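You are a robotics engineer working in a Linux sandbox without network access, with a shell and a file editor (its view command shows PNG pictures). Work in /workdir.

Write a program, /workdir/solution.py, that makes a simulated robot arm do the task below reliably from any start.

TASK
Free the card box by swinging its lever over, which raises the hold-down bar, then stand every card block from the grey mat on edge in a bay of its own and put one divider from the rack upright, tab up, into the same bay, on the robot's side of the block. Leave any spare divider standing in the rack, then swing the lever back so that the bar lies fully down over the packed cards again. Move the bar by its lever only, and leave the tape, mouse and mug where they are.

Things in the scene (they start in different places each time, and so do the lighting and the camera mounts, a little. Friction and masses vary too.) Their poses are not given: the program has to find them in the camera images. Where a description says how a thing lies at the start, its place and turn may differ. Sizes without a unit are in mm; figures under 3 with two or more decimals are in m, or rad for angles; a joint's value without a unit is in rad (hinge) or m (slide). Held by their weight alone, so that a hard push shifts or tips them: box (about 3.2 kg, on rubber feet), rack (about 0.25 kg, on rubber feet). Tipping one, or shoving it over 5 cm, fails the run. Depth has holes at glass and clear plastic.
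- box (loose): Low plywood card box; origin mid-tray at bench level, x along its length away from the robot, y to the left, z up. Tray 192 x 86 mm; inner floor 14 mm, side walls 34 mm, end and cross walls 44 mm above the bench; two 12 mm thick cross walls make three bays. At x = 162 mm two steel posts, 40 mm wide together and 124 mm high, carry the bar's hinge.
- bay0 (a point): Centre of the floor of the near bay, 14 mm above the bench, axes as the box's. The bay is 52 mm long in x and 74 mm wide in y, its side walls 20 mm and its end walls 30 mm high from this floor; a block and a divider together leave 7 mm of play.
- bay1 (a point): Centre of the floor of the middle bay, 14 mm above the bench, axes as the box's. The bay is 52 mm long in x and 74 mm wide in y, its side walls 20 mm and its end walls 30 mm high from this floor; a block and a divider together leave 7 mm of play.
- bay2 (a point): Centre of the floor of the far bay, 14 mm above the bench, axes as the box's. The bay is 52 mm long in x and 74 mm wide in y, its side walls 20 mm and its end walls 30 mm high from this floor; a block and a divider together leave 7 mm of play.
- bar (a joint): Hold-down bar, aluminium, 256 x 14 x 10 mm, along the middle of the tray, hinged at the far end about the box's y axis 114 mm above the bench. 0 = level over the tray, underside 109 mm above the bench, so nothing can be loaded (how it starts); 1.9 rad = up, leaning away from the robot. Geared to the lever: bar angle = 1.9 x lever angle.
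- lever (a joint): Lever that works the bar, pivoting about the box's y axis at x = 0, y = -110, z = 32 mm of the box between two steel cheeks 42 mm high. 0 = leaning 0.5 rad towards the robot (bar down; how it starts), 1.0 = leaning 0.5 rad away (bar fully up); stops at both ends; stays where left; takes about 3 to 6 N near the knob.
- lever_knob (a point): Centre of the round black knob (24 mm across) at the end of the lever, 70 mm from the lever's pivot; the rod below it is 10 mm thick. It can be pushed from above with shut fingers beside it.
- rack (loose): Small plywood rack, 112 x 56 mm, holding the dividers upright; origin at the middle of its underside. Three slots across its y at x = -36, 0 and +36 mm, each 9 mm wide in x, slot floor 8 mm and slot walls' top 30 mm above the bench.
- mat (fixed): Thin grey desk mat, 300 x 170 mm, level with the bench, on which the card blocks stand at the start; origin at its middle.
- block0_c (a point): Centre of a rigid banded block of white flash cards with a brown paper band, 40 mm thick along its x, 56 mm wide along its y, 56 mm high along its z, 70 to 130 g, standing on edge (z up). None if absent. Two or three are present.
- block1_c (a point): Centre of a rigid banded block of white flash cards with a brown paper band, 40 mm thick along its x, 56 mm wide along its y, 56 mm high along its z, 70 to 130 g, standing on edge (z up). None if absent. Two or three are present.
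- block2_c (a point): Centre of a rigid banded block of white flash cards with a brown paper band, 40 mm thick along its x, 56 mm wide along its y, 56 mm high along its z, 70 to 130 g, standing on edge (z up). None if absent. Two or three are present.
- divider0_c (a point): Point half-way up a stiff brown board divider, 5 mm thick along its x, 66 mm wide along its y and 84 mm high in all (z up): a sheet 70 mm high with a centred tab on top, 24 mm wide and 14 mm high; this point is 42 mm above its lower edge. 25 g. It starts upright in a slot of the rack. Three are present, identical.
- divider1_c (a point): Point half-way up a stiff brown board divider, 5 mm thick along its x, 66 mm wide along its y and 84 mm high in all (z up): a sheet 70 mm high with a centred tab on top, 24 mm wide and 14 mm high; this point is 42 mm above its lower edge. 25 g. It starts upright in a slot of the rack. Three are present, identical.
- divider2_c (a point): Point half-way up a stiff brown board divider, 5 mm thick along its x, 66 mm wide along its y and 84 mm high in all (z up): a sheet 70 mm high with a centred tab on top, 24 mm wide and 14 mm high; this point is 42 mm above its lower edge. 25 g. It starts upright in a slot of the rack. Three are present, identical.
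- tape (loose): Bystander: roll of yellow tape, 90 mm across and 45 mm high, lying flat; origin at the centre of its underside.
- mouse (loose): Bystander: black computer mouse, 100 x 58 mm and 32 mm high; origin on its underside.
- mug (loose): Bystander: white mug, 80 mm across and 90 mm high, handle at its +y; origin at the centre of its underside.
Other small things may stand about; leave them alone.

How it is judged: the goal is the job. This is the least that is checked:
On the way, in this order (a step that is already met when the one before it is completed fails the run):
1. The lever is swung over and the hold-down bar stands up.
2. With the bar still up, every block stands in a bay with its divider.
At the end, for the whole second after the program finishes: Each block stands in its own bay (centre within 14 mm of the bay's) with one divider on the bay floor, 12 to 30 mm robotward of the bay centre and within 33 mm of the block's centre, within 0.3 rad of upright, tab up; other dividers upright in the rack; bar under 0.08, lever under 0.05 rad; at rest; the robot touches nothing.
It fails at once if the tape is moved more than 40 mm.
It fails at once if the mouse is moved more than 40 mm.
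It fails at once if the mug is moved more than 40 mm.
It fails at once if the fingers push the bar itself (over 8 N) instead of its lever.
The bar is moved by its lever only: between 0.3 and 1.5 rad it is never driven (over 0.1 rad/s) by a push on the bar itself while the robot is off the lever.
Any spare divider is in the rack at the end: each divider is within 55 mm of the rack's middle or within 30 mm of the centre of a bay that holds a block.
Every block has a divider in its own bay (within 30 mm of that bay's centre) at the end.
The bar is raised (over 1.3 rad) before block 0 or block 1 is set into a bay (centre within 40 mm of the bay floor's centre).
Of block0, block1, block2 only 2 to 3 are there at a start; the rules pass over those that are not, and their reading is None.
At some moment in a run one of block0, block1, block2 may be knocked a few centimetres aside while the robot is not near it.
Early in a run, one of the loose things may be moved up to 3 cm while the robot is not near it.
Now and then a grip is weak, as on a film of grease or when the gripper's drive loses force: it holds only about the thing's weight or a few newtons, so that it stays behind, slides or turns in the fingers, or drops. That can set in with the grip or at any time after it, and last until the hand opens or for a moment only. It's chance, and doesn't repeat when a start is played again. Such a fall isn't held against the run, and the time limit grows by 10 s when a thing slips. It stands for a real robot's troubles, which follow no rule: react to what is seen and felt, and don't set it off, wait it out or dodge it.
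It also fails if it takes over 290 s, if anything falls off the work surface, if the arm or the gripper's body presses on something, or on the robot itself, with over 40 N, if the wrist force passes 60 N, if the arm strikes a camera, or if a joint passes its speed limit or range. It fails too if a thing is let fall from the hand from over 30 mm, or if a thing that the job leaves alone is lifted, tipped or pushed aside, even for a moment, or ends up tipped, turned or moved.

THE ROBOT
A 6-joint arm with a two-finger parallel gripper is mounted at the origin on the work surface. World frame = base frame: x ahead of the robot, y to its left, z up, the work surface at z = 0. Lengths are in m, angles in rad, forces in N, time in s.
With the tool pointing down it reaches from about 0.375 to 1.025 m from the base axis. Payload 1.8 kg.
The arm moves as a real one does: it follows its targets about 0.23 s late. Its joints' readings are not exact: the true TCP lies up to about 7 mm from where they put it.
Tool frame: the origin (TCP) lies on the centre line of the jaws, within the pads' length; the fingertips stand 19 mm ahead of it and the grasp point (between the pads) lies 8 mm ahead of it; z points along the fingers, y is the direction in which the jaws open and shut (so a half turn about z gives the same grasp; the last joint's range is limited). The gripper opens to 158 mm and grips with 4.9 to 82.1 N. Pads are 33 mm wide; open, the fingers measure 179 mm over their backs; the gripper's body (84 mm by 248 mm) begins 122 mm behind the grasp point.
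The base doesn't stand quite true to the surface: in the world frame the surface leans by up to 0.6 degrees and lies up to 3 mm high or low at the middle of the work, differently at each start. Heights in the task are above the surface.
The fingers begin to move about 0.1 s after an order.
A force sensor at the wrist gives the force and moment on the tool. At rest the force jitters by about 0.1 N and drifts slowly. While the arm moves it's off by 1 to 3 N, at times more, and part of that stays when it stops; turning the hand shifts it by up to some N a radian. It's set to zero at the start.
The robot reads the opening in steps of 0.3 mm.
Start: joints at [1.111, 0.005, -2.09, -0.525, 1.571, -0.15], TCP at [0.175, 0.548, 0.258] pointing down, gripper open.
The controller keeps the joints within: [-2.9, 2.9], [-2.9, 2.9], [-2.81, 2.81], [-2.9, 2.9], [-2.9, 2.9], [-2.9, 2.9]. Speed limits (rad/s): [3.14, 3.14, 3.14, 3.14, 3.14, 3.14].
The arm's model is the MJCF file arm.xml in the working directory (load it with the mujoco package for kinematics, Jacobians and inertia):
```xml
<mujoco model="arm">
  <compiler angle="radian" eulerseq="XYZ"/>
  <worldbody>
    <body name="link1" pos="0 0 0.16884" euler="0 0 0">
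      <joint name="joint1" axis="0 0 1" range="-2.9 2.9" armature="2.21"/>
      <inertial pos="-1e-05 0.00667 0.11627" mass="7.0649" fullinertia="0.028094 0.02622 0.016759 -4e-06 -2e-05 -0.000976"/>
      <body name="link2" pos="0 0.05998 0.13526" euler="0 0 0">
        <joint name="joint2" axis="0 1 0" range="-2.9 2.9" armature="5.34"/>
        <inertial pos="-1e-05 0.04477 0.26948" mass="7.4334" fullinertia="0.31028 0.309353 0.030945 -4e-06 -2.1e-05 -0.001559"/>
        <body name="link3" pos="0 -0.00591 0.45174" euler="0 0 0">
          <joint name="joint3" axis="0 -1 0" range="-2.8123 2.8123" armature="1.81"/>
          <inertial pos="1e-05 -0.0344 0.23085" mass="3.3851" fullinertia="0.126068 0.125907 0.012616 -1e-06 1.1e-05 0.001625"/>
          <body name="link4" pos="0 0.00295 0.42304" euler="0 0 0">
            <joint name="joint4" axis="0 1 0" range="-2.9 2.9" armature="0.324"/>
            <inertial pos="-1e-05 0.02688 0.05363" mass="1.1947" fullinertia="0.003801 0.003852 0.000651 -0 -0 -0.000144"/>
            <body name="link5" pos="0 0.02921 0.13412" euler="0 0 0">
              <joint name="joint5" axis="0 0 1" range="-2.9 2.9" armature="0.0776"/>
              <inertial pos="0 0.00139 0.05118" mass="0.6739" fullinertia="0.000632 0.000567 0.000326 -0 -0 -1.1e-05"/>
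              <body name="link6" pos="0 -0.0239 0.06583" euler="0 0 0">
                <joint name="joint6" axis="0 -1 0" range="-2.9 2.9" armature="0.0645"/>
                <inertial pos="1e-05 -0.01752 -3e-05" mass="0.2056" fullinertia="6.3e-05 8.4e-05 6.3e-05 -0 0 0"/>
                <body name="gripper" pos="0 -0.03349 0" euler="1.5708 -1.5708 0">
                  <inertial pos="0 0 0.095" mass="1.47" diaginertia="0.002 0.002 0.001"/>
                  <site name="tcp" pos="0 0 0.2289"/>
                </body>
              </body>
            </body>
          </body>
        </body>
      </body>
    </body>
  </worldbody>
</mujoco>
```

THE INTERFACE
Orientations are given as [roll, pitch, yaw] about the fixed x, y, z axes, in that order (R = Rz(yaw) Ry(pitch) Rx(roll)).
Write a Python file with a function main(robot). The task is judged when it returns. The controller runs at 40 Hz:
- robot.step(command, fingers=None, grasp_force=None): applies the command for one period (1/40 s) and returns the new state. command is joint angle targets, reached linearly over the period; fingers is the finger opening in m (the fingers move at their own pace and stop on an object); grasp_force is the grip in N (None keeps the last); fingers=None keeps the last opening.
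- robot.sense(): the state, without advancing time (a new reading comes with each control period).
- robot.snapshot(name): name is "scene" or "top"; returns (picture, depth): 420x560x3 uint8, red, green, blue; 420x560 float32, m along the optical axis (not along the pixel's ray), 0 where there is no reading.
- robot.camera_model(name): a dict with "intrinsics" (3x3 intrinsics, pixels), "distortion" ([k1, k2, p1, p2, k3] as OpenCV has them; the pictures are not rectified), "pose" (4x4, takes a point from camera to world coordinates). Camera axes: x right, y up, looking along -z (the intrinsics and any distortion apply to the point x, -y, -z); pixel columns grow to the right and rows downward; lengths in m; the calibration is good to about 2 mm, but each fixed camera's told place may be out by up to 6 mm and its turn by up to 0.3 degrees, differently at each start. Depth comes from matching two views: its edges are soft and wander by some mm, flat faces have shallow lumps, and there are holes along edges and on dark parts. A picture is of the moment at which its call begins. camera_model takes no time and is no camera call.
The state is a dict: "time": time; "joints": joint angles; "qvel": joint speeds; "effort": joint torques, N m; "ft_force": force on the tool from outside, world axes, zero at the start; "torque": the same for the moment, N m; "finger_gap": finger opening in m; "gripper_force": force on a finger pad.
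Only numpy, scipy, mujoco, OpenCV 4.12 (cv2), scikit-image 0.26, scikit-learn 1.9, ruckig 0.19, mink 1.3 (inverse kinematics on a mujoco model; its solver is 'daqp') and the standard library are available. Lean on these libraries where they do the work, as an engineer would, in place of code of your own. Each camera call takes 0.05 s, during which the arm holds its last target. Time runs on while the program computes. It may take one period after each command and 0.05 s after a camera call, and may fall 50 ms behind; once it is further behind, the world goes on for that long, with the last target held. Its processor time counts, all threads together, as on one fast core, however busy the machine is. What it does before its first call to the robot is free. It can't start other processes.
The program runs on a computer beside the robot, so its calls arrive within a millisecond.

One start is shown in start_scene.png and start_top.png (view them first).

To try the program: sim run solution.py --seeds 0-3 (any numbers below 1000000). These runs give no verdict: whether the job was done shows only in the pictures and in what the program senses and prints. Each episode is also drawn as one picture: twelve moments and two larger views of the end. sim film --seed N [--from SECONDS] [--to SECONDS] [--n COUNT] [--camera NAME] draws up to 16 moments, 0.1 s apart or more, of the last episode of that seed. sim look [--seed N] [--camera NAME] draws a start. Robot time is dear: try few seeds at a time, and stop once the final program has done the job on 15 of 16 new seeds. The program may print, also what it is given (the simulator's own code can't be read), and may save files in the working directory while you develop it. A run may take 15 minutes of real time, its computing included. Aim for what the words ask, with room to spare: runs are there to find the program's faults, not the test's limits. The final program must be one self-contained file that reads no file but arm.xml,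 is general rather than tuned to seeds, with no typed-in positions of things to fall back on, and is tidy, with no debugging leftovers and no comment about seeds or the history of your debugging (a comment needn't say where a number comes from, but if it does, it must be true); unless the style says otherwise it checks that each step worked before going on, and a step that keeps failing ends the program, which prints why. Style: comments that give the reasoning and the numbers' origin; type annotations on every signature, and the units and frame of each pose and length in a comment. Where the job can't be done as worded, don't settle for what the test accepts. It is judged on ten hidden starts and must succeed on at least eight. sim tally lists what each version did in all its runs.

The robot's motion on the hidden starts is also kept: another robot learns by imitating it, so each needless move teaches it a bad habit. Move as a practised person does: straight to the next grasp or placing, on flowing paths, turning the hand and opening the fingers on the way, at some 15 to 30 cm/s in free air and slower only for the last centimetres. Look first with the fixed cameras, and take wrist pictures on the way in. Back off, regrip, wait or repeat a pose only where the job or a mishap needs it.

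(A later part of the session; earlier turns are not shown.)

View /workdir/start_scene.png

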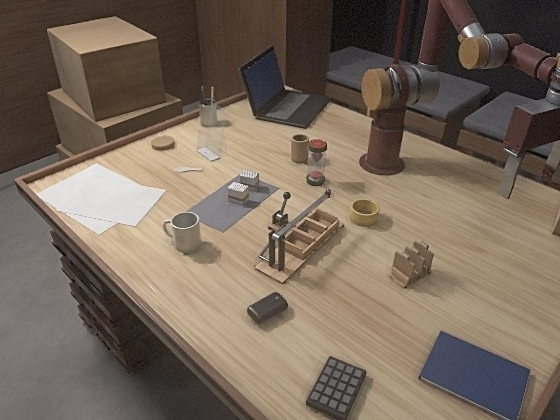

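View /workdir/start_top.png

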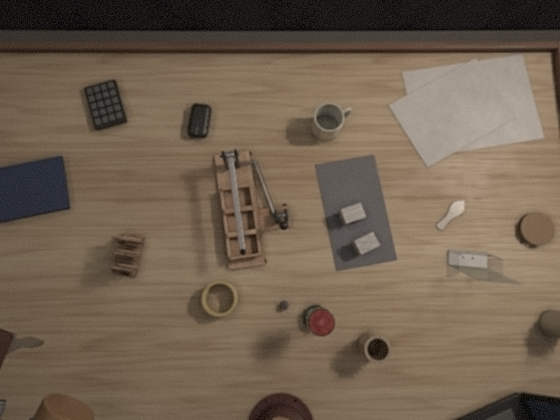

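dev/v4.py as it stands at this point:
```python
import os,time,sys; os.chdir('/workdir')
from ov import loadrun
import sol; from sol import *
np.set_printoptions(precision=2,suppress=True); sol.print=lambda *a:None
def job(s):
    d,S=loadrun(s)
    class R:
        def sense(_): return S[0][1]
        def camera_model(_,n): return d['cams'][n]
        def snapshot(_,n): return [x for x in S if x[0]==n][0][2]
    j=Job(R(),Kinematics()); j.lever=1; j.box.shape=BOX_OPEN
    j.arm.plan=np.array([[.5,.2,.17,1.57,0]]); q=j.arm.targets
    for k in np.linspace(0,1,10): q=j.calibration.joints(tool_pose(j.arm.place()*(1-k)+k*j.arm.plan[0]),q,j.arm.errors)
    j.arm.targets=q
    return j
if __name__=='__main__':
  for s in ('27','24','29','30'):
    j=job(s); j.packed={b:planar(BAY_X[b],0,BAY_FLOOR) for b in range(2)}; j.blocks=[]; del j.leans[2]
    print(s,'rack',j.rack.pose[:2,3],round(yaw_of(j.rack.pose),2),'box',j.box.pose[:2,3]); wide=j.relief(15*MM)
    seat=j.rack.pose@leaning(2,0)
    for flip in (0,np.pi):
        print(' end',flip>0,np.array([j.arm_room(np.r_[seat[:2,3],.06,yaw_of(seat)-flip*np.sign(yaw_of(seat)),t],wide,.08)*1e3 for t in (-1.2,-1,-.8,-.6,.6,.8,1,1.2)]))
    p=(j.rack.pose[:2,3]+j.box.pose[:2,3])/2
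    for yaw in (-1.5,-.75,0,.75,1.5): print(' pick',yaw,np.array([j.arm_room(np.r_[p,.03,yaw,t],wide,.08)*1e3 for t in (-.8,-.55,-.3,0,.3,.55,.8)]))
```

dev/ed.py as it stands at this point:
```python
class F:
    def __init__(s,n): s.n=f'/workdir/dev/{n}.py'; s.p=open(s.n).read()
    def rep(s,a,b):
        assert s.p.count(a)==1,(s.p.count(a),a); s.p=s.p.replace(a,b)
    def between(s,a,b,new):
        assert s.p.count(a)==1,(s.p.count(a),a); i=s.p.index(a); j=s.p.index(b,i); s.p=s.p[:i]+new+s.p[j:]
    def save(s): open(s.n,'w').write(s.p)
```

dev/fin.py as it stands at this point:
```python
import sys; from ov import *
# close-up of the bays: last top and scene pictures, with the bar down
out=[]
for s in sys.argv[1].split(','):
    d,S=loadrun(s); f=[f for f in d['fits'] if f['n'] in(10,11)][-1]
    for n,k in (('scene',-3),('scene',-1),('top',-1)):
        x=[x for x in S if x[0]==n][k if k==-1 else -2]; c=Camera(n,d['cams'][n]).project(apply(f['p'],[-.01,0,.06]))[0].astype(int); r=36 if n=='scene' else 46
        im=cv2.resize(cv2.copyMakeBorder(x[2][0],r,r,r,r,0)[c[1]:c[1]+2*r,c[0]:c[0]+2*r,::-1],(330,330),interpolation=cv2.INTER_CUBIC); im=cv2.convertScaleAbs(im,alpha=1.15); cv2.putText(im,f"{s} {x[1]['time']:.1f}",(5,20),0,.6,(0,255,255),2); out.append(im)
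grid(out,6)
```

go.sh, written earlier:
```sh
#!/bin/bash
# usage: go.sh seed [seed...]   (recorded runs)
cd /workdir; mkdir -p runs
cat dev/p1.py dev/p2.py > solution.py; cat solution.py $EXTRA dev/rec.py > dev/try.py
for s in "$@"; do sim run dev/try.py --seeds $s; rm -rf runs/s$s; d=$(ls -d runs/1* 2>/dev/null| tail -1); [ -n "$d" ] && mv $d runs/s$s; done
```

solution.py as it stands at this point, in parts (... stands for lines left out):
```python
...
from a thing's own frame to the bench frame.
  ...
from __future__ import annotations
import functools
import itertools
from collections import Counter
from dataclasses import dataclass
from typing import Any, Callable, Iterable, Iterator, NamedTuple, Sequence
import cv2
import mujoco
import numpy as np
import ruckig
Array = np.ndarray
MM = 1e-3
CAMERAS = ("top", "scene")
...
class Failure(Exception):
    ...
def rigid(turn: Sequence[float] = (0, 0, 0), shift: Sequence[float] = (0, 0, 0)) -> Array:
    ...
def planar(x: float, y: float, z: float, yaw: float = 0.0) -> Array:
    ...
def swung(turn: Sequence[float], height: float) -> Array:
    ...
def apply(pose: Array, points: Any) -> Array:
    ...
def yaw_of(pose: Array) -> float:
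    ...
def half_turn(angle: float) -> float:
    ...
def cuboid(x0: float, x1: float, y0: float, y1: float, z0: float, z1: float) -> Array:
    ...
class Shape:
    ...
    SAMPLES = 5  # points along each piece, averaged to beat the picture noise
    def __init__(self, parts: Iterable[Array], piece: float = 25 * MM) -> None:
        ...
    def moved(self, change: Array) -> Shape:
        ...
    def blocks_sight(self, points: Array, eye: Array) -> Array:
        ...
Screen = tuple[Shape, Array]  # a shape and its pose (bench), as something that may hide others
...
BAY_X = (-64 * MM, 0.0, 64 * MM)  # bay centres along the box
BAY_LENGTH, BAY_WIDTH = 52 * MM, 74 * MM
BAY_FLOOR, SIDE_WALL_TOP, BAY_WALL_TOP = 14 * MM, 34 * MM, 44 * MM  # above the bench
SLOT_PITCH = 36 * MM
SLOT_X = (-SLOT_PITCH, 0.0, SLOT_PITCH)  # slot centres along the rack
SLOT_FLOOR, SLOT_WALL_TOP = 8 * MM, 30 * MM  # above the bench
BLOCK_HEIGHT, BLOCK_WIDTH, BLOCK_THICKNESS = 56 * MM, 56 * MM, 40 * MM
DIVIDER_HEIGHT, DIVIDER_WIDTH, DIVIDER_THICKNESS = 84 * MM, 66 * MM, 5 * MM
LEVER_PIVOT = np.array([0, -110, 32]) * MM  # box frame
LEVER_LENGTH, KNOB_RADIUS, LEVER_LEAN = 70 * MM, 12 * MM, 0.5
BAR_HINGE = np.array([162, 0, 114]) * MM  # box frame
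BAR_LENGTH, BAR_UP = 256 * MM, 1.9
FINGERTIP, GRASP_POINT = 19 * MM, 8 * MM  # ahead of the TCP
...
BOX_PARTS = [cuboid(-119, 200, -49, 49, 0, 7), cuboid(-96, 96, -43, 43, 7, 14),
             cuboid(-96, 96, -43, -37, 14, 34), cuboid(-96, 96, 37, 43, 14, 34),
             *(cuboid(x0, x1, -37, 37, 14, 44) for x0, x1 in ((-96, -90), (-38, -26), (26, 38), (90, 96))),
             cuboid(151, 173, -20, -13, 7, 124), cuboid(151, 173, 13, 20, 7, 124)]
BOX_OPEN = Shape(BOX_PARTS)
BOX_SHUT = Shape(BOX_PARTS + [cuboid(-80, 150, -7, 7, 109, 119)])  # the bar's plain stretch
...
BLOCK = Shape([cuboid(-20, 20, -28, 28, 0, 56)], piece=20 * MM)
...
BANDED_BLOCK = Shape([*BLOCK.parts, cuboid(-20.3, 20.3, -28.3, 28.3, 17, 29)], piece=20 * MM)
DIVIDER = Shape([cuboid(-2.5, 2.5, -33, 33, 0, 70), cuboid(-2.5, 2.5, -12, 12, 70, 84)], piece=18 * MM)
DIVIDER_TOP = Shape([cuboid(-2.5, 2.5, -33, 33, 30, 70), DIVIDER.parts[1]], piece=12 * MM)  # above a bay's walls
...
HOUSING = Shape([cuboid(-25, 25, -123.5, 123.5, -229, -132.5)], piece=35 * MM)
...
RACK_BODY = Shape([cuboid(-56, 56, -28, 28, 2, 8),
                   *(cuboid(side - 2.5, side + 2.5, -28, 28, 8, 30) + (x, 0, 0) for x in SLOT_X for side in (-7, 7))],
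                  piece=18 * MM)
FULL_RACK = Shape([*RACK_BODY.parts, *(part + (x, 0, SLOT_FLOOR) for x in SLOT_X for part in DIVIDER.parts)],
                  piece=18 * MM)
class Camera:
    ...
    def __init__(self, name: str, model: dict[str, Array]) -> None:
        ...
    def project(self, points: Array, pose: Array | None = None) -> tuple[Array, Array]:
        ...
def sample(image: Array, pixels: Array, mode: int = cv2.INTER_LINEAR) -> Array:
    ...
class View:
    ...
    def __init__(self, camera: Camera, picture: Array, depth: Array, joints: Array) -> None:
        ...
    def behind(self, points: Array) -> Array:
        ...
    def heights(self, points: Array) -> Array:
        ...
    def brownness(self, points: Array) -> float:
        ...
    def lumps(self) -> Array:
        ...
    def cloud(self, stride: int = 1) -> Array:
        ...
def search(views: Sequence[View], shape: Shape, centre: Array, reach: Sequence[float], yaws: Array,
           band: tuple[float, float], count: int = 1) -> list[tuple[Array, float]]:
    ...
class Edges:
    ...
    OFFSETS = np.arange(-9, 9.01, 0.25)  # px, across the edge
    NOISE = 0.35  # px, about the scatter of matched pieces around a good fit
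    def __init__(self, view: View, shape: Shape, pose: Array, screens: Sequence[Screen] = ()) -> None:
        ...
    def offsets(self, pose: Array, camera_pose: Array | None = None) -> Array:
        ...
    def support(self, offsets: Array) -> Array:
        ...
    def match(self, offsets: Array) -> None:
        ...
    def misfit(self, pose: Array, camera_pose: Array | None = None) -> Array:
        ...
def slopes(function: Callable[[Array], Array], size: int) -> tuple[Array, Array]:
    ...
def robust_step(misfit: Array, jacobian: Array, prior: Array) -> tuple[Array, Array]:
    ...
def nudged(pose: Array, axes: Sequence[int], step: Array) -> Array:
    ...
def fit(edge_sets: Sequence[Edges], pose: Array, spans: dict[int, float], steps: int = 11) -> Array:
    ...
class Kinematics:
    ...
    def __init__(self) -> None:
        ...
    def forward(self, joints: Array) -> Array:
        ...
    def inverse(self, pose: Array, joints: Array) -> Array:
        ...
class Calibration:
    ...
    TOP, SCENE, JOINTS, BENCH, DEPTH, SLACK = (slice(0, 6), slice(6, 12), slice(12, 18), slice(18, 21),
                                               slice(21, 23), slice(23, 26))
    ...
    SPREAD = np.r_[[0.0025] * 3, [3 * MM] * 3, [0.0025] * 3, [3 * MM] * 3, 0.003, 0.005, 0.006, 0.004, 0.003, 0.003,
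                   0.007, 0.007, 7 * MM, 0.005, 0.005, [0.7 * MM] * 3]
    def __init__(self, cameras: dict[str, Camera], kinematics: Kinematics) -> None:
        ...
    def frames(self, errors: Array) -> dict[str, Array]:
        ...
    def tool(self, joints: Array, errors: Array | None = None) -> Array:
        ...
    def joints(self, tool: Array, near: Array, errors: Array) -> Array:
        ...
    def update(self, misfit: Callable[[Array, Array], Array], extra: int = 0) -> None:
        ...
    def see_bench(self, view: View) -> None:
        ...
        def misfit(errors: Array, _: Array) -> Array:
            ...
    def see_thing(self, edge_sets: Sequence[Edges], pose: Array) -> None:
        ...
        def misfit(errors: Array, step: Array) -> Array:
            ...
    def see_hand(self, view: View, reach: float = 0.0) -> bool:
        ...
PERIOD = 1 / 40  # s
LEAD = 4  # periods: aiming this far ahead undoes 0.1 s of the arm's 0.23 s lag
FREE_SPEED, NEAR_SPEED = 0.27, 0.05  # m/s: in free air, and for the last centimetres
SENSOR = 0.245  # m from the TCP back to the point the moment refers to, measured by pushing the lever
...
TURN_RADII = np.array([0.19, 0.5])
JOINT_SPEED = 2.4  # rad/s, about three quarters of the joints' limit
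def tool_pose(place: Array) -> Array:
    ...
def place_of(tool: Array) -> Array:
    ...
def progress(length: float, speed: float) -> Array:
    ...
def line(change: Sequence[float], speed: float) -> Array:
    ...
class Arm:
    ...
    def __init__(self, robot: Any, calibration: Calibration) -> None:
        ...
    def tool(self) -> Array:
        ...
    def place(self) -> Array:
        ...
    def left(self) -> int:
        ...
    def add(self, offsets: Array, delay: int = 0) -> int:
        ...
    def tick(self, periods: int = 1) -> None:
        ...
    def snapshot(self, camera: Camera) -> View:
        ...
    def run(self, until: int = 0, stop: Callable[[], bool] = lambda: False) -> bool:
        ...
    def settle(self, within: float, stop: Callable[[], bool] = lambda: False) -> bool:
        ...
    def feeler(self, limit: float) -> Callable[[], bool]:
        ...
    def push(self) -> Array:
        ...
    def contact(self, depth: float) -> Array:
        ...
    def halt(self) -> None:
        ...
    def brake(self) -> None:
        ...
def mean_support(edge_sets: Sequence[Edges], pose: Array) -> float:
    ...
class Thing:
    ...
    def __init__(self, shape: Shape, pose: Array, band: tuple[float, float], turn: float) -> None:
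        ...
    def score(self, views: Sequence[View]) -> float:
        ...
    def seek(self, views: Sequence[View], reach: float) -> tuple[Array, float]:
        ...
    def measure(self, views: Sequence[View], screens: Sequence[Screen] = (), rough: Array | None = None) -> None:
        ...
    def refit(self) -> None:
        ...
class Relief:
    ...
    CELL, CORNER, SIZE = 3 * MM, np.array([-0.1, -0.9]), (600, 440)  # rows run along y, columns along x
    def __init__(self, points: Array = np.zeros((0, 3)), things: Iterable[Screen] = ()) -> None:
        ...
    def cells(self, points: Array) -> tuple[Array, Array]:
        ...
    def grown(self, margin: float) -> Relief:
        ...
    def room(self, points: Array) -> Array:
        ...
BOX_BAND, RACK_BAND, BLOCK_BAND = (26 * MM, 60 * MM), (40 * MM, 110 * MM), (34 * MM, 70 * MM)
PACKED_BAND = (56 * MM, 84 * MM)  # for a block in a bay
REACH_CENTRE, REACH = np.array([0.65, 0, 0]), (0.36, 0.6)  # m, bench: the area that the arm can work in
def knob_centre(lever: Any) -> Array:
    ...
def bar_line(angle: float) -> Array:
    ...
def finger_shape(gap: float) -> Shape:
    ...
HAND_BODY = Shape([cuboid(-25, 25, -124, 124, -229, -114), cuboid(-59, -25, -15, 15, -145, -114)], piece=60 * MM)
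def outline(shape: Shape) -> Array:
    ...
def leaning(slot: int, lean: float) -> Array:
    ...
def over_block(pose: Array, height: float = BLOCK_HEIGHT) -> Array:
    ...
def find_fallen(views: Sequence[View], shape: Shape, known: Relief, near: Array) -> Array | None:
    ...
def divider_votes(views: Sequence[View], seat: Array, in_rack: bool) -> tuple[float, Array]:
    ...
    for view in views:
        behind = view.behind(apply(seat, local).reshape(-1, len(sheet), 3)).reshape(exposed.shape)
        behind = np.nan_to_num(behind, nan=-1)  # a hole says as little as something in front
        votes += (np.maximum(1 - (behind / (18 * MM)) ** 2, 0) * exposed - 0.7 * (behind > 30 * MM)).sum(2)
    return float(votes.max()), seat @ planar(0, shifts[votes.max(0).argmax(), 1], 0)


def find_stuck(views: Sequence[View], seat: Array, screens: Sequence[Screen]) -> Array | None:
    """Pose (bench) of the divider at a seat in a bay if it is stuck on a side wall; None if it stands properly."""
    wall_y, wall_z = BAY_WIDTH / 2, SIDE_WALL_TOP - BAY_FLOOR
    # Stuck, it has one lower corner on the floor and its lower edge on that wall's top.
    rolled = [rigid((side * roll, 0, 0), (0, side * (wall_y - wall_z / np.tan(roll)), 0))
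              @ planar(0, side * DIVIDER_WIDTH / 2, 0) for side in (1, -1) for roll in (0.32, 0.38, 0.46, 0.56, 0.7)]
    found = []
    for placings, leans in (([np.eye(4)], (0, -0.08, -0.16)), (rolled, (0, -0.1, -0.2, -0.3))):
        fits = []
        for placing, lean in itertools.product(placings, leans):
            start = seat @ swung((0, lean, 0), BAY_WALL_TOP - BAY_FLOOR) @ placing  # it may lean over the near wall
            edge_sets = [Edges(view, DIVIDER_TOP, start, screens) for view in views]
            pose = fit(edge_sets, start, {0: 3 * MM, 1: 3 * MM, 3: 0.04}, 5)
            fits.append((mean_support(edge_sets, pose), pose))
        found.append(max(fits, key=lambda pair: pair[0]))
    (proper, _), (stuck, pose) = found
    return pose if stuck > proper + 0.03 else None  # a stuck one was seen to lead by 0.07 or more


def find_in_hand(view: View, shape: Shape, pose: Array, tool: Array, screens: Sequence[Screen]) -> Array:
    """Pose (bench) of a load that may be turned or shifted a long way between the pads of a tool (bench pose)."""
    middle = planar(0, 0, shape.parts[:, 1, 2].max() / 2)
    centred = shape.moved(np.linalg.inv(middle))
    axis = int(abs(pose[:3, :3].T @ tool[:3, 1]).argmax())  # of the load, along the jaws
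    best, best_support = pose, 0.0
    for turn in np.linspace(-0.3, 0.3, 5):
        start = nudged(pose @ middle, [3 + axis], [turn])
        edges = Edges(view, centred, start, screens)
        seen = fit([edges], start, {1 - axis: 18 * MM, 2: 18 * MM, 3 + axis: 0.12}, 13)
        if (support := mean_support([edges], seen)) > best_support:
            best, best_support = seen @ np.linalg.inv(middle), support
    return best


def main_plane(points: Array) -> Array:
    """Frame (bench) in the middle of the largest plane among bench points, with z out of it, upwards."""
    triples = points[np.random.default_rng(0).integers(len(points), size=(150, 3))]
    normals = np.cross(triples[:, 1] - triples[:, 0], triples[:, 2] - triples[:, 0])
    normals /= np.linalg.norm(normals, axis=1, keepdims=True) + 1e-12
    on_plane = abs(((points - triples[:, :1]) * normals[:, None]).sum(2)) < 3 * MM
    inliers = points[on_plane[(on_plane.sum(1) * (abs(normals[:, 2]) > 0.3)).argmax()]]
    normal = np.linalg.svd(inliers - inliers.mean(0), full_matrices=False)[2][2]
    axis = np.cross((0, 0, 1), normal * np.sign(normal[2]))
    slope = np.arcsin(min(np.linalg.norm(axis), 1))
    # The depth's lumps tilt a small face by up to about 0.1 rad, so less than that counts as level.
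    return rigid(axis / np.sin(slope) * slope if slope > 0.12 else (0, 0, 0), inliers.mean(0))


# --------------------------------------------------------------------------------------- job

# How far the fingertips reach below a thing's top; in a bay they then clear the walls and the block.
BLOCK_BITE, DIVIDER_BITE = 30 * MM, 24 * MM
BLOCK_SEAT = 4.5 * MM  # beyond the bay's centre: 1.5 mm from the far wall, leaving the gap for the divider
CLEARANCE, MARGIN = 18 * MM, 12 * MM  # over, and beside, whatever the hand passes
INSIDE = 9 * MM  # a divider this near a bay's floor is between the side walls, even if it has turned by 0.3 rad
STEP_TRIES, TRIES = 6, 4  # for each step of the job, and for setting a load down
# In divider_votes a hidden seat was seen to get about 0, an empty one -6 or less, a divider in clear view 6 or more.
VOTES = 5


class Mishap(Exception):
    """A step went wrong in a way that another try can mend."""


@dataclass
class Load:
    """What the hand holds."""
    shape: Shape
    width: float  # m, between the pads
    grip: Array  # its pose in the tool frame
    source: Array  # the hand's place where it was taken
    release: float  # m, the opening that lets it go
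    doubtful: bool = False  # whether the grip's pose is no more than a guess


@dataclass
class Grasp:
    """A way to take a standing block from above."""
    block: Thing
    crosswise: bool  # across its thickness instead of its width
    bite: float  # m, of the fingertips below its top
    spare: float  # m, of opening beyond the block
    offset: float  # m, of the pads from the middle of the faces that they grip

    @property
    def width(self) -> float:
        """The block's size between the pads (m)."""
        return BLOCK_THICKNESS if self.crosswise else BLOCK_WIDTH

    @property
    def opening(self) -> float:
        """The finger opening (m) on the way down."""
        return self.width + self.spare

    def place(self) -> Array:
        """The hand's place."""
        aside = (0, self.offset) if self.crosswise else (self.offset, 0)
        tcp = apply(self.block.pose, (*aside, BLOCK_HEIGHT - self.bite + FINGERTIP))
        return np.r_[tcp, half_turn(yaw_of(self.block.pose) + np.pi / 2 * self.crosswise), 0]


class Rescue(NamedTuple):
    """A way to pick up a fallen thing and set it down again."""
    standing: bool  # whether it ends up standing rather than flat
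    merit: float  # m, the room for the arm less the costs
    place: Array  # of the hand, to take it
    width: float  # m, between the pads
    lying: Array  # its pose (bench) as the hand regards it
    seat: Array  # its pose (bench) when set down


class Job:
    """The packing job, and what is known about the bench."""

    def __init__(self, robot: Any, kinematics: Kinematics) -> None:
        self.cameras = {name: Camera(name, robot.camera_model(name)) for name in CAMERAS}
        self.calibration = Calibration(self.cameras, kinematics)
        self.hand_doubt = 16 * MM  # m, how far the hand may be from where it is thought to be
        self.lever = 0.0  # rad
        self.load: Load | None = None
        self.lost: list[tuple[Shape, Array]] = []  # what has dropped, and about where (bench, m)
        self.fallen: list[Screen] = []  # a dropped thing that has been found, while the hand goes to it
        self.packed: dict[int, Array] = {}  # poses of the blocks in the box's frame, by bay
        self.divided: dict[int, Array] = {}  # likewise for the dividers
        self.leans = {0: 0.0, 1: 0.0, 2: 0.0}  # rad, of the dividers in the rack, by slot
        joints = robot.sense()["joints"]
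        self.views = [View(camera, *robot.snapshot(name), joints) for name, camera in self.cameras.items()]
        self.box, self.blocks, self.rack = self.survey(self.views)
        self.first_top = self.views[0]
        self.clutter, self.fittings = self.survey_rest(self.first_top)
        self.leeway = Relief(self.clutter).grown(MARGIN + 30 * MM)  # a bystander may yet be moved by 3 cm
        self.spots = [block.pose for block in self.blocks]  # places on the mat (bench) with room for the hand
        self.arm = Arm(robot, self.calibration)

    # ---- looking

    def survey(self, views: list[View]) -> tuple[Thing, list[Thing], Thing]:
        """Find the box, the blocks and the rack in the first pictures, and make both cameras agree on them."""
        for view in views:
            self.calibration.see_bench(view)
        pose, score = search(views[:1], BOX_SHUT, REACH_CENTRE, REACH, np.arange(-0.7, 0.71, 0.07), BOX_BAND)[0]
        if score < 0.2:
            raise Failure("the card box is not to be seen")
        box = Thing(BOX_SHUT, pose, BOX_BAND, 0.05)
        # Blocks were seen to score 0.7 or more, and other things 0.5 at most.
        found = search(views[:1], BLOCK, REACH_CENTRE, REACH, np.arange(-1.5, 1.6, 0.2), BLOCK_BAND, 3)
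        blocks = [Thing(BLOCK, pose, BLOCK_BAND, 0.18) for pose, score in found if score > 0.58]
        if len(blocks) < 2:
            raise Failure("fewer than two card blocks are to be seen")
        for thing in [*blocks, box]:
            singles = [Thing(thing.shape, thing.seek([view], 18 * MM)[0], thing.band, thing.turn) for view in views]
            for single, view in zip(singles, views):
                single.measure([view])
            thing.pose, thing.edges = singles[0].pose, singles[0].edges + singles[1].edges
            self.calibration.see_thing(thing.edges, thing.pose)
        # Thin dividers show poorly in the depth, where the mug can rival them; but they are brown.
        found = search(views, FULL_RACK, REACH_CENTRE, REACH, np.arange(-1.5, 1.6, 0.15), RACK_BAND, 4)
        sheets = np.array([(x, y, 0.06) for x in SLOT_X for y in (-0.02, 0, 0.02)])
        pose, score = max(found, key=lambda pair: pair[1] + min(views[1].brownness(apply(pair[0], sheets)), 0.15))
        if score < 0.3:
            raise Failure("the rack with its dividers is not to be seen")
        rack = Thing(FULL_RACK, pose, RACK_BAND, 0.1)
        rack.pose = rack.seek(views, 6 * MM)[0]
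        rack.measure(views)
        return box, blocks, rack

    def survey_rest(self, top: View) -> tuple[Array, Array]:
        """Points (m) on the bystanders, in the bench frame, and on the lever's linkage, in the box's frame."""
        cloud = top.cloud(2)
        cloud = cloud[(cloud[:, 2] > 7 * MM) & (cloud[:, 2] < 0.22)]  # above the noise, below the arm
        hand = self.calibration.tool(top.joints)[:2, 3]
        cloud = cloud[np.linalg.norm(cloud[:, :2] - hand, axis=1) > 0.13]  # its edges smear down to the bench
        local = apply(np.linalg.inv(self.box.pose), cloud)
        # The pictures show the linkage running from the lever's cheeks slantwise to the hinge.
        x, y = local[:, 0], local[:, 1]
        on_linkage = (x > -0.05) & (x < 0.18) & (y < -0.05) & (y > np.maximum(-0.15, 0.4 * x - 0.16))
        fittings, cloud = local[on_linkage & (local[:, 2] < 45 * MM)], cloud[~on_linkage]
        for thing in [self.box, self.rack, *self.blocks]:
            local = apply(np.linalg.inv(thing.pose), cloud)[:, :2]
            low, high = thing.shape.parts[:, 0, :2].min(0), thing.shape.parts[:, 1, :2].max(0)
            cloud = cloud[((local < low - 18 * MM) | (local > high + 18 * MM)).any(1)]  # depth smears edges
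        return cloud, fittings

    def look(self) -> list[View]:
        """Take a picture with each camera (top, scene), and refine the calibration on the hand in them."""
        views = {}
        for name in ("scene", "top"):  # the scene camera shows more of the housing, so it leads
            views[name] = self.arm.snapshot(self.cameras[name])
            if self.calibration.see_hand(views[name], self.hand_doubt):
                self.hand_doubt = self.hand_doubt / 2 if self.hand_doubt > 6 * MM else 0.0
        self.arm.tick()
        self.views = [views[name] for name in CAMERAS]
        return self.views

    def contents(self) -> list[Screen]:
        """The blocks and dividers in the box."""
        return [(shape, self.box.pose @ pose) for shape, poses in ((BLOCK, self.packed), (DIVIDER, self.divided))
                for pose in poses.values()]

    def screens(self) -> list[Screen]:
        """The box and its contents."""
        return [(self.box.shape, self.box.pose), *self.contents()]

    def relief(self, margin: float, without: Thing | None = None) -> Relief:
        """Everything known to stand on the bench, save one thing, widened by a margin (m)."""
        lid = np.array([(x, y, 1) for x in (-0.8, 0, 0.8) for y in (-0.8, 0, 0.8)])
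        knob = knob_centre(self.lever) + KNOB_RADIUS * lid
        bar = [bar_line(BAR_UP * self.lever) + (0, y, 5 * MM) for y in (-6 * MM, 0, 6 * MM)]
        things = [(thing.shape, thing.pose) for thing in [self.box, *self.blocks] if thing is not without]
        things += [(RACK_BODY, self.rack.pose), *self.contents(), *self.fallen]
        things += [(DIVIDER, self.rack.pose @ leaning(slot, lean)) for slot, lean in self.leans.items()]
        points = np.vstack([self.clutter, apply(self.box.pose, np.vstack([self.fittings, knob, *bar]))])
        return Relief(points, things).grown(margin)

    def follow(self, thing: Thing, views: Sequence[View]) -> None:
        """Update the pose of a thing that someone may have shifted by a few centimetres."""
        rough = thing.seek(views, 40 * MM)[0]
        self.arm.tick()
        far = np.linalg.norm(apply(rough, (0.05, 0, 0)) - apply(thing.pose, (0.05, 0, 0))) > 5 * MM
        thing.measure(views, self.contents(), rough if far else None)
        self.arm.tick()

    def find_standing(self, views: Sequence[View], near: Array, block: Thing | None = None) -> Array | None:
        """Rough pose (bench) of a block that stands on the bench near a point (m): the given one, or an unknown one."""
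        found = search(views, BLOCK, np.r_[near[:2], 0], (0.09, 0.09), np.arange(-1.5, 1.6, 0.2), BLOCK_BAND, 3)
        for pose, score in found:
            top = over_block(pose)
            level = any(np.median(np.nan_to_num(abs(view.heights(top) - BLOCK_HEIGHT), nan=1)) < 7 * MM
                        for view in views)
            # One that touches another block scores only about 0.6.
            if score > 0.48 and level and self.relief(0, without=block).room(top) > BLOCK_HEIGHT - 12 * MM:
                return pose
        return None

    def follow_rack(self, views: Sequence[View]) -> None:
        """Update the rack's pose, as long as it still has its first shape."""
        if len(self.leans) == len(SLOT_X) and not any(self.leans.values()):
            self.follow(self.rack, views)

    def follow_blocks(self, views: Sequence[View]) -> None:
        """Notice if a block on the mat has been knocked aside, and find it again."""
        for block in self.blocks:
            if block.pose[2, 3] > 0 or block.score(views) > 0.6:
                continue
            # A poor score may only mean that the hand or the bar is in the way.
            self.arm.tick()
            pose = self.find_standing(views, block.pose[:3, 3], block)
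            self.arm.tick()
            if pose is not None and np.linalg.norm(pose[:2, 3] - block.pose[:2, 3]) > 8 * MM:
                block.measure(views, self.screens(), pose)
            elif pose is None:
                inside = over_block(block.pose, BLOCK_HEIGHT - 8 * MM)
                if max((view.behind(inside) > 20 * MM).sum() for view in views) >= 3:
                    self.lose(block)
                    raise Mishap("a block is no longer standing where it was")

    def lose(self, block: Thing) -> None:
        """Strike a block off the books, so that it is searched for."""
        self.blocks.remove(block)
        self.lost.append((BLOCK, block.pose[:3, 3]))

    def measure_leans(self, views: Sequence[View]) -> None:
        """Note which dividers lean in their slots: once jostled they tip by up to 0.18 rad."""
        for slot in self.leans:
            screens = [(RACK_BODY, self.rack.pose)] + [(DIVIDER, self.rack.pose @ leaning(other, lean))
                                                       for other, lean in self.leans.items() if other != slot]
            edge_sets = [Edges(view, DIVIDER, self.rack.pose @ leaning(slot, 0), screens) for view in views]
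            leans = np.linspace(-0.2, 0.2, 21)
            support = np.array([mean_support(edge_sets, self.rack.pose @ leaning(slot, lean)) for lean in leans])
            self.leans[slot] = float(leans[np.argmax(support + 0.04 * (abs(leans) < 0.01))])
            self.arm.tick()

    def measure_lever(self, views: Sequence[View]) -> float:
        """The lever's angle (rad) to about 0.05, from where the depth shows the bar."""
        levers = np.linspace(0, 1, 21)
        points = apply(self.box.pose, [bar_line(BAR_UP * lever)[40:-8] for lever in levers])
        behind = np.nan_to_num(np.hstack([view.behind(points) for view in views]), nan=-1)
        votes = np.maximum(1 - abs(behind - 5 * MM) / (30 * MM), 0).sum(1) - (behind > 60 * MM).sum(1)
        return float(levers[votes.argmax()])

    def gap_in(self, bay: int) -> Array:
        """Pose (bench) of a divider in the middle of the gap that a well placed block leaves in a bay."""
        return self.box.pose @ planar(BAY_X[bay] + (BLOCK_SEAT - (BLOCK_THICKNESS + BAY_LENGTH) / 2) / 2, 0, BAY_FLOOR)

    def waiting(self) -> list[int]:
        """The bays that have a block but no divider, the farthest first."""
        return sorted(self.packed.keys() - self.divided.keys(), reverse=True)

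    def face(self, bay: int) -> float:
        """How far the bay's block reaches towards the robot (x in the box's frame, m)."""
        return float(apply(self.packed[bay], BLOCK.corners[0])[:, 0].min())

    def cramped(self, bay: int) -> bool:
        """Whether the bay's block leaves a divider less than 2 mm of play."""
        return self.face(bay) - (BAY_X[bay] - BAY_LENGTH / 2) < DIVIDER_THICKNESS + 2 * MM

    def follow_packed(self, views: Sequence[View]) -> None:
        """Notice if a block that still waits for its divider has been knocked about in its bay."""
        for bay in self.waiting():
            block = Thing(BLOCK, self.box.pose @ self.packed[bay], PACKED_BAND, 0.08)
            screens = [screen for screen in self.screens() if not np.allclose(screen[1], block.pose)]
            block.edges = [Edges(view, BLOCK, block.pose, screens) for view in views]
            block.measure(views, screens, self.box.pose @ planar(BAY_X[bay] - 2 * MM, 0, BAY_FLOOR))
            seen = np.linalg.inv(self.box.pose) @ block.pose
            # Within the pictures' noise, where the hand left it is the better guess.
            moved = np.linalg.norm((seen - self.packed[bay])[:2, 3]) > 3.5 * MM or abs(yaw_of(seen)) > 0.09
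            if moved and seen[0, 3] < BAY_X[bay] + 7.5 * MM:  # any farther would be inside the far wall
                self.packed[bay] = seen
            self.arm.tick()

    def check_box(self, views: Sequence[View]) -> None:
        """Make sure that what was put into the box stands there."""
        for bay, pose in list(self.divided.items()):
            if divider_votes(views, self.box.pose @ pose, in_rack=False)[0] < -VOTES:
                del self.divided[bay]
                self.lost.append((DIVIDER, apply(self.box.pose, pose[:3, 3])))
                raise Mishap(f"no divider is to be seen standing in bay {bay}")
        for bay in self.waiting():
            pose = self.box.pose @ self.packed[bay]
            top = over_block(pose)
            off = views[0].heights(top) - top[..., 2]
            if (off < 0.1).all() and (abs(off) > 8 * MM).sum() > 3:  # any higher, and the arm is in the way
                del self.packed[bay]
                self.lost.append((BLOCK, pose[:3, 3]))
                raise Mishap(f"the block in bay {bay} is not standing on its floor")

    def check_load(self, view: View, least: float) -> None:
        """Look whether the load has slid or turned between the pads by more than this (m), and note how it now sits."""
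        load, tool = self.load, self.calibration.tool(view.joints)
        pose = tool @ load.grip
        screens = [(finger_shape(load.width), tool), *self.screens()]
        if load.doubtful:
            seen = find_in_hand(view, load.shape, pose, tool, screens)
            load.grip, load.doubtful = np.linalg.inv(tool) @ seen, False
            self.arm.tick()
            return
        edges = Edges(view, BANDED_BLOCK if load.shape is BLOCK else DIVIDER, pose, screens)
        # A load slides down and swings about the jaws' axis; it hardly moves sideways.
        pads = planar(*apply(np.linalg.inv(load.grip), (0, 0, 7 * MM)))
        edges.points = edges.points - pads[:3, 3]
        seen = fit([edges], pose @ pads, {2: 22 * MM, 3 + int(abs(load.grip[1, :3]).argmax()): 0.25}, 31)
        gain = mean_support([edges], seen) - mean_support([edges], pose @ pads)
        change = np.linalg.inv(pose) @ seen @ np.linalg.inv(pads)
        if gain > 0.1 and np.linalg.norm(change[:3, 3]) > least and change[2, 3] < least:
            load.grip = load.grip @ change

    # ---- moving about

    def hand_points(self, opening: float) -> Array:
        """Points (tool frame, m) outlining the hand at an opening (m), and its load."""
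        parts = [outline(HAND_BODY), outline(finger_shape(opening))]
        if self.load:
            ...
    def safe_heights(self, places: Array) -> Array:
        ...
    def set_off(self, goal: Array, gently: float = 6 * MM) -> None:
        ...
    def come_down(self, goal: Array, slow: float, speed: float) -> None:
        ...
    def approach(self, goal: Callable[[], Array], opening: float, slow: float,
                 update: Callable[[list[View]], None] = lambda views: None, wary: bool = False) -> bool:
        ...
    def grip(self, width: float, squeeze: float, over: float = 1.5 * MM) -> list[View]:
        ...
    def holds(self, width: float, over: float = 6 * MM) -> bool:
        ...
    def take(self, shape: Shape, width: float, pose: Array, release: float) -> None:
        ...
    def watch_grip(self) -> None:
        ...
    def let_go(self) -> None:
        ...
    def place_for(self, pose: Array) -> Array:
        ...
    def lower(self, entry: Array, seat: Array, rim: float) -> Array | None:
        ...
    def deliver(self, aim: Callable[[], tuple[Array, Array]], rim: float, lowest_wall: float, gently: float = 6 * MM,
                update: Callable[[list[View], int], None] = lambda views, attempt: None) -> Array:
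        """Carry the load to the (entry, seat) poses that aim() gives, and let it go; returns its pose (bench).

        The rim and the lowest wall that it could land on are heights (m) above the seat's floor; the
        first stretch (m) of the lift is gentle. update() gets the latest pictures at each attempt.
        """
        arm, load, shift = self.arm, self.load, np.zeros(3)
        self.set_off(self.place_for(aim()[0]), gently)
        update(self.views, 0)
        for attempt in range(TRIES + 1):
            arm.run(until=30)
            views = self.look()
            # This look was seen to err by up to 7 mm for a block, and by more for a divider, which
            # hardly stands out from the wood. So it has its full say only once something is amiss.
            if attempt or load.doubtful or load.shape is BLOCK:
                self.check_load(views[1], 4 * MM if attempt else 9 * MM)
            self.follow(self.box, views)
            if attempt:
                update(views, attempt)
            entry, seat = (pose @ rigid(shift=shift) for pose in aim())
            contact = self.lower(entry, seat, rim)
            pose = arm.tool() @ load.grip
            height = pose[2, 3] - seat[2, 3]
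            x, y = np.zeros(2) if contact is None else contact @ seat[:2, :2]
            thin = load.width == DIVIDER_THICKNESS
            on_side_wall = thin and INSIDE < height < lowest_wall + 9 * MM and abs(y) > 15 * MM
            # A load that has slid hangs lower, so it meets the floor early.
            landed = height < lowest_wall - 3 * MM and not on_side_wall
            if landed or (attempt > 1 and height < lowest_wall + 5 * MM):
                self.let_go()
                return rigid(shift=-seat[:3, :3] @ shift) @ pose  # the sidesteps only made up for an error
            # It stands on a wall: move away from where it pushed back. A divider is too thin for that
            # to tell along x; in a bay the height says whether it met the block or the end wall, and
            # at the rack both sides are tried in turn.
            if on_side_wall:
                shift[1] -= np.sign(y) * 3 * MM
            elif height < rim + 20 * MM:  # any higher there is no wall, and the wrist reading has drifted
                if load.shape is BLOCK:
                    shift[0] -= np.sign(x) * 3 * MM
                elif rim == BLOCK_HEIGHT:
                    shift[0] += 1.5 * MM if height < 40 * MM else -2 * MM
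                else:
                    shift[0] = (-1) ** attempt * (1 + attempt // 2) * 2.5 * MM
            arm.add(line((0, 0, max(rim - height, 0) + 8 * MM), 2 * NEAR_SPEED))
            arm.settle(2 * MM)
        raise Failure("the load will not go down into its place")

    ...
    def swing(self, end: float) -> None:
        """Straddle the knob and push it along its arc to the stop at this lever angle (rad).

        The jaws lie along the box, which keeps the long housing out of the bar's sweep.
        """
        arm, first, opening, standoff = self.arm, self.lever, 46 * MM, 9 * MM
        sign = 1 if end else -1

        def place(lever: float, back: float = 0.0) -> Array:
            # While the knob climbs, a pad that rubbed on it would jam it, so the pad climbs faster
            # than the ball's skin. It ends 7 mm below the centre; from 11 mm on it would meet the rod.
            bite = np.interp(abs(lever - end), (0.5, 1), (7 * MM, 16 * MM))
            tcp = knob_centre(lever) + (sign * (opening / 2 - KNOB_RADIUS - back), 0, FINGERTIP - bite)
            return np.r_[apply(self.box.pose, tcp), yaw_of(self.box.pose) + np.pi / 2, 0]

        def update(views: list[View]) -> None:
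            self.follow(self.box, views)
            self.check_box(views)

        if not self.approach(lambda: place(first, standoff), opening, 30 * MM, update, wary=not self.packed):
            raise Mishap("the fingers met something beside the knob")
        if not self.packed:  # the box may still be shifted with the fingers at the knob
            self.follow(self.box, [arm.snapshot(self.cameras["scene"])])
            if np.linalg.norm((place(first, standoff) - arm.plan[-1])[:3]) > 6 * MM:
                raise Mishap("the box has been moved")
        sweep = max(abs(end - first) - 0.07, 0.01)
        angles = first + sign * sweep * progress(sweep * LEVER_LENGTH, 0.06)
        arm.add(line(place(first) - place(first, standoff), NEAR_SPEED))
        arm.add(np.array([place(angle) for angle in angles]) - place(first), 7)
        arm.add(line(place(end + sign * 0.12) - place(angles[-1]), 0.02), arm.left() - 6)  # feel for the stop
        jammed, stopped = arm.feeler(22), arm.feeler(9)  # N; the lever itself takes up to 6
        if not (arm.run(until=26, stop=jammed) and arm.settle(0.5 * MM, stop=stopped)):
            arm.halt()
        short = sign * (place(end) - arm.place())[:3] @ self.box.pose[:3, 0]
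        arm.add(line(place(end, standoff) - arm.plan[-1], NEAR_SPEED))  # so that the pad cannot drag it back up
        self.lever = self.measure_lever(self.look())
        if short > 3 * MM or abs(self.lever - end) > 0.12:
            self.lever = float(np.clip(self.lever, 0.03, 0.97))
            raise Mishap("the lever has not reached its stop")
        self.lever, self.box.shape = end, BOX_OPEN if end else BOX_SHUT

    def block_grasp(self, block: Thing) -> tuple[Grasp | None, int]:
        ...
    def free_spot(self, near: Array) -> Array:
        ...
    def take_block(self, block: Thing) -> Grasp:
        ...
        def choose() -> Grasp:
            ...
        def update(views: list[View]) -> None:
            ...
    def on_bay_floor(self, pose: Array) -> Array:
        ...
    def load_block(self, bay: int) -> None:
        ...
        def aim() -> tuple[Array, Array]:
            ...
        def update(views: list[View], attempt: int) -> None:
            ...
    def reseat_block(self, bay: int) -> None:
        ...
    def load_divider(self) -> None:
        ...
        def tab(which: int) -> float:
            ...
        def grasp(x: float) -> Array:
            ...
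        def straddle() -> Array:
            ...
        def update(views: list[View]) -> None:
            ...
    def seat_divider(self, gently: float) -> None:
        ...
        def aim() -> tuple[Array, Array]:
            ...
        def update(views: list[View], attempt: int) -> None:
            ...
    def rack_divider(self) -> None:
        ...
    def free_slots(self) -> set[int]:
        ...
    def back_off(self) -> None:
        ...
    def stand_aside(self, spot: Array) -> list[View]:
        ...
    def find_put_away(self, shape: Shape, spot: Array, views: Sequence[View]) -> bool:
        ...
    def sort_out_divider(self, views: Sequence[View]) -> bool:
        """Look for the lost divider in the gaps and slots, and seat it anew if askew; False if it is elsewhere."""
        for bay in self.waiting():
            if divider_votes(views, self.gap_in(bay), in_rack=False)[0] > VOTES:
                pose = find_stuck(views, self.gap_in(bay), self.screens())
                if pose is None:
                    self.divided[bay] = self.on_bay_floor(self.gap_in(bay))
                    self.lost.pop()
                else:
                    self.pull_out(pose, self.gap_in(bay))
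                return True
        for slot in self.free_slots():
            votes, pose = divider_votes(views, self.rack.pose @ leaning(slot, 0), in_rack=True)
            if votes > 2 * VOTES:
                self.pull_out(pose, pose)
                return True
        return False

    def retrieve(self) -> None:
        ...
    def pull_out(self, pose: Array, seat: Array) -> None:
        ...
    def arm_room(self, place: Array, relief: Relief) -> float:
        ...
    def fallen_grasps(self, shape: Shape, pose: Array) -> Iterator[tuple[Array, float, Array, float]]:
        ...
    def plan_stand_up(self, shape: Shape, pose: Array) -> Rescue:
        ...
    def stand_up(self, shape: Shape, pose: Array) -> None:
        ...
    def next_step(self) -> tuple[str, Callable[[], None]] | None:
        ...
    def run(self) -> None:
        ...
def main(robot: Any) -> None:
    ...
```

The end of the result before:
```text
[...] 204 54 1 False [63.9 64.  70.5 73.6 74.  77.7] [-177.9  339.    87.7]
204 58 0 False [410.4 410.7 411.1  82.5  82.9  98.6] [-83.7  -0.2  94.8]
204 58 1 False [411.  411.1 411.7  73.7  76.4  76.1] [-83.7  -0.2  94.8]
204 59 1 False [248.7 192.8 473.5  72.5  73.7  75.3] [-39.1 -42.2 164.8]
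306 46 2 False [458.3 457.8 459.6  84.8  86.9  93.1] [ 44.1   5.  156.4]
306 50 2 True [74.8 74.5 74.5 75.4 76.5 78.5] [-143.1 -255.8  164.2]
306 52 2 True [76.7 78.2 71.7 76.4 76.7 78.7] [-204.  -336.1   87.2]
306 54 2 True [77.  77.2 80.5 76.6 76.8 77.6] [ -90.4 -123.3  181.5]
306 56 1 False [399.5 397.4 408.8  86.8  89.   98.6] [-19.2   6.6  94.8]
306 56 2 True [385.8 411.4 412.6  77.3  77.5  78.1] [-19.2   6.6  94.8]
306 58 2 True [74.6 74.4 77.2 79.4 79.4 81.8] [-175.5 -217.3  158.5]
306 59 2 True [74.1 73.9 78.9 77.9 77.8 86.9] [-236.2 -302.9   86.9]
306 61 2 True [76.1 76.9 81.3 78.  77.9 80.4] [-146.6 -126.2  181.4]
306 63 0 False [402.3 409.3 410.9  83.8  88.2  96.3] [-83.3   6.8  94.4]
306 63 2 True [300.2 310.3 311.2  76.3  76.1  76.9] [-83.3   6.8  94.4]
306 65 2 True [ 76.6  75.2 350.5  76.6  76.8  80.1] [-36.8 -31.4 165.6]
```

```bash
cd /workdir/dev; cat > ridge4.py <<'E'
from v4 import *
import pickle
def crest(view, seat):
    H=lambda xs,ys,z:np.nan_to_num(view.heights(apply(seat,[[(x*MM,y*MM,z) for x in xs] for y in ys])))*1e3-14
    h=H(range(-12,13,3),range(-24,25,4),.07); h2=H(range(-12,13,3),range(-32,33,4),.07); blk=np.median(H((17,23,29,35),(-18,-9,0,9,18),.056))
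    w=H((-20,-10,0,10,20),range(-40,41,8),.07)
    return h.max(1).mean(), h.max(1).mean()-blk, np.median(h.max(1))-blk, np.maximum(h-blk,0).mean(),np.maximum(h2-blk,0).mean(), np.maximum(h-58,0).mean(),w.max()
D=[]
for s in '2 4 5 20 21 22 23 24 25 26 27 28 29 30 31 32 33 34 35 36 100 101 203 204 306'.split():
    R=pickle.load(open(f'/tmp/c/{s}.pkl','rb')); nb=len(job(s).blocks)
    for r in R[:-1]:
        for b in range(nb):
            p=r['box']@planar(BAY_X[b]-.0198,0,BAY_FLOOR)
            if divider_votes(r['views'],p,False)[0]<=5: continue
            pos=(s,b)==('306',2) and r['t']>49 or (s,b)==('35',1) and 33<r['t']<39
            D.append((s,round(r['t']),b,pos,[crest(v,p) for v in r['views']]))
F=np.array([d[4] for d in D]); P=np.array([d[3] for d in D]); np.set_printoptions(precision=1,linewidth=200)
for k in (0,1):
    f=F[:,k]; ok=f[:,-1]<92; print(k,(ok&~P).sum(),(ok&P).sum()); print(np.percentile(f[ok&~P],[50,90,98,100],axis=0)); print(np.percentile(f[ok&P],[0,50],axis=0))
E
python ridge4.py
```

```text
0 152 10
[[66.6 10.4 10.2  3.6  2.8  2.7 72.3]
 [68.1 12.4 13.2  4.6  3.6  3.5 76. ]
 [68.9 13.9 14.4  6.   4.6  4.1 77. ]
 [70.3 15.3 16.7  6.8  5.3  4.8 79. ]]
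[[74.1 16.8 16.4  5.9  4.5  5.6 74.8]
 [75.4 17.9 19.1  6.4  5.   6.1 77.9]]
1 259 11
[[69.7 13.6 14.2  7.8  6.4  6.2 76.3]
 [72.3 17.2 17.7 10.3  8.5  8.1 79.9]
 [73.6 18.4 19.4 11.7  9.8  9.3 82.9]
 [74.6 19.7 20.7 12.3 10.5 10.1 85.2]]
[[75.4 18.8 20.3 12.   9.9 11.2 77.4]
 [76.6 20.8 21.1 14.4 12.  12.3 79.9]]
```

```bash
cd /workdir/dev; cat > e306.py <<'E'
from ed import F
f=F('p2')
f.between("def find_stuck(","def find_in_hand(",'''def rides_high(top: View, seat: Array) -> bool:
    """Whether the top view shows that the divider at a seat (bench pose) in a bay has not gone right down."""
    around = np.array([[(x, y, 70) for x in range(-21, 22, 3)] for y in range(-40, 41, 4)]) * MM
    heights = np.nan_to_num(top.heights(apply(seat, around))) - seat[2, 3]
    if heights.max() > 0.1:  # the arm is in the way
        return False
    # The depth blurs its thin crest, which was seen to average up to 70 mm when seated and 74 mm or more when stuck.
    return bool(heights[4:-4, 3:-3].max(1).mean() > 72 * MM)


def find_stuck(views: Sequence[View], seat: Array, screens: Sequence[Screen]) -> Array:
    """Pose (bench) of a divider that is stuck on a side wall at a seat (bench pose) in a bay."""
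    wall_y, wall_z = BAY_WIDTH / 2, SIDE_WALL_TOP - BAY_FLOOR
    fits = []
    for side, roll, lean in itertools.product((1, -1), (0.32, 0.38, 0.46, 0.56, 0.7), (0, -0.1, -0.2, -0.3)):
        # It has one lower corner on the floor and its lower edge on that wall's top, and may lean over the near wall.
        rolled = rigid((side * roll, 0, 0), (0, side * (wall_y - wall_z / np.tan(roll)), 0))
        start = seat @ swung((0, lean, 0), BAY_WALL_TOP - BAY_FLOOR) @ rolled @ planar(0, side * DIVIDER_WIDTH / 2, 0)
        edge_sets = [Edges(view, DIVIDER_TOP, start, screens) for view in views]
        pose = fit(edge_sets, start, {0: 3 * MM, 1: 3 * MM, 3: 0.04}, 5)
        fits.append((mean_support(edge_sets, pose), pose))
    return max(fits, key=lambda pair: pair[0])[1]


''')
f.save()
f=F('p3')
f.rep("""                pose = find_stuck(views, self.gap_in(bay), self.screens())
                if pose is None:
                    self.divided[bay] = self.on_bay_floor(self.gap_in(bay))
                    self.lost.pop()
                else:
                    self.pull_out(pose, self.gap_in(bay))
""","""                if rides_high(views[0], self.gap_in(bay)):
                    self.pull_out(find_stuck(views, self.gap_in(bay), self.screens()), self.gap_in(bay))
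                else:
                    self.divided[bay] = self.on_bay_floor(self.gap_in(bay))
                    self.lost.pop()
""")
f.between("    def check_box(","        for bay in self.waiting():\n            pose = self.box.pose @ self.packed[bay]",'''    def lose_divider(self, bay: int) -> None:
        """Strike a bay's divider off the books, so that it is searched for."""
        self.lost.append((DIVIDER, apply(self.box.pose, self.divided.pop(bay)[:3, 3])))

    def check_seats(self, top: View) -> None:
        """Make sure that no divider in the box is stuck askew."""
        for bay in list(self.divided):
            if rides_high(top, self.gap_in(bay)):
                self.lose_divider(bay)
                raise Mishap(f"the divider in bay {bay} has not gone right down")

    def check_box(self, views: Sequence[View]) -> None:
        """Make sure that what was put into the box stands there."""
        for bay, pose in list(self.divided.items()):
            if divider_votes(views, self.box.pose @ pose, in_rack=False)[0] < -VOTES:
                self.lose_divider(bay)
                raise Mishap(f"no divider is to be seen standing in bay {bay}")
        self.check_seats(views[0])
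''')
f.rep('''        """Look whether the load has slid or turned between the pads by more than this (m), and note how it now sits."""
''','''        """Look how the load sits between the pads; a slide or turn is only believed if it moves it this far (m)."""
''')
f.between("        # A load slides down and swings about","    # ---- moving about",'''        pads = planar(*apply(np.linalg.inv(load.grip), (0, 0, 7 * MM)))
        edges.points = edges.points - pads[:3, 3]
        seen = pose @ pads
        if load.width == DIVIDER_THICKNESS:  # dividers were seen to sit up to 10 mm aside, and a bay allows only 4
            seen = fit([edges], seen, {1: 12 * MM}, 25)
        # In a weak grip a load slides down and swings about the jaws' axis.
        slid = fit([edges], pose @ pads, {2: 22 * MM, 3 + int(abs(load.grip[1, :3]).argmax()): 0.25}, 31)
        shift = (np.linalg.inv(pose) @ slid @ np.linalg.inv(pads))[:3, 3]
        gain = mean_support([edges], slid) - mean_support([edges], seen)
        if gain > 0.1 and np.linalg.norm(shift) > least and shift[2] < least:
            seen = slid
        load.grip = np.linalg.inv(tool) @ seen @ np.linalg.inv(pads)

''')
f.between("            # This look was seen to err by up to 7 mm","            self.follow(self.box, views)\n            if attempt:",'''            # A slide was seen to be misjudged by up to 7 mm, so small ones count only once something is amiss.
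            self.check_load(views[1], 4 * MM if attempt else 9 * MM)
''')
f.rep("""        if not self.packed:  # the box may still be shifted with the fingers at the knob
""","""        if self.packed:  # only now is the last divider in the top camera's view
            self.check_seats(arm.snapshot(self.cameras["top"]))
        else:  # the box may still be shifted with the fingers at the knob
""")
f.save()
E
python e306.py; cd ..; dev/go.sh 306;  awk 'length>120' solution.py; python dev/fin.py 306
```

View /workdir/pics/a.png

```text
seed 306: ran (60.73 s, 1.5 s of it while the program computed)
  peaks (forces smoothed over 0.04 s; joint_speed as a share of its limit): {'wrist_N': 14.93, 'joint_speed': 0.52}
  printed:
     59.17 Done: the box is packed and shut.
seed 306 drawn, picture: /workdir/pics/film_84_306.png
1 run
```

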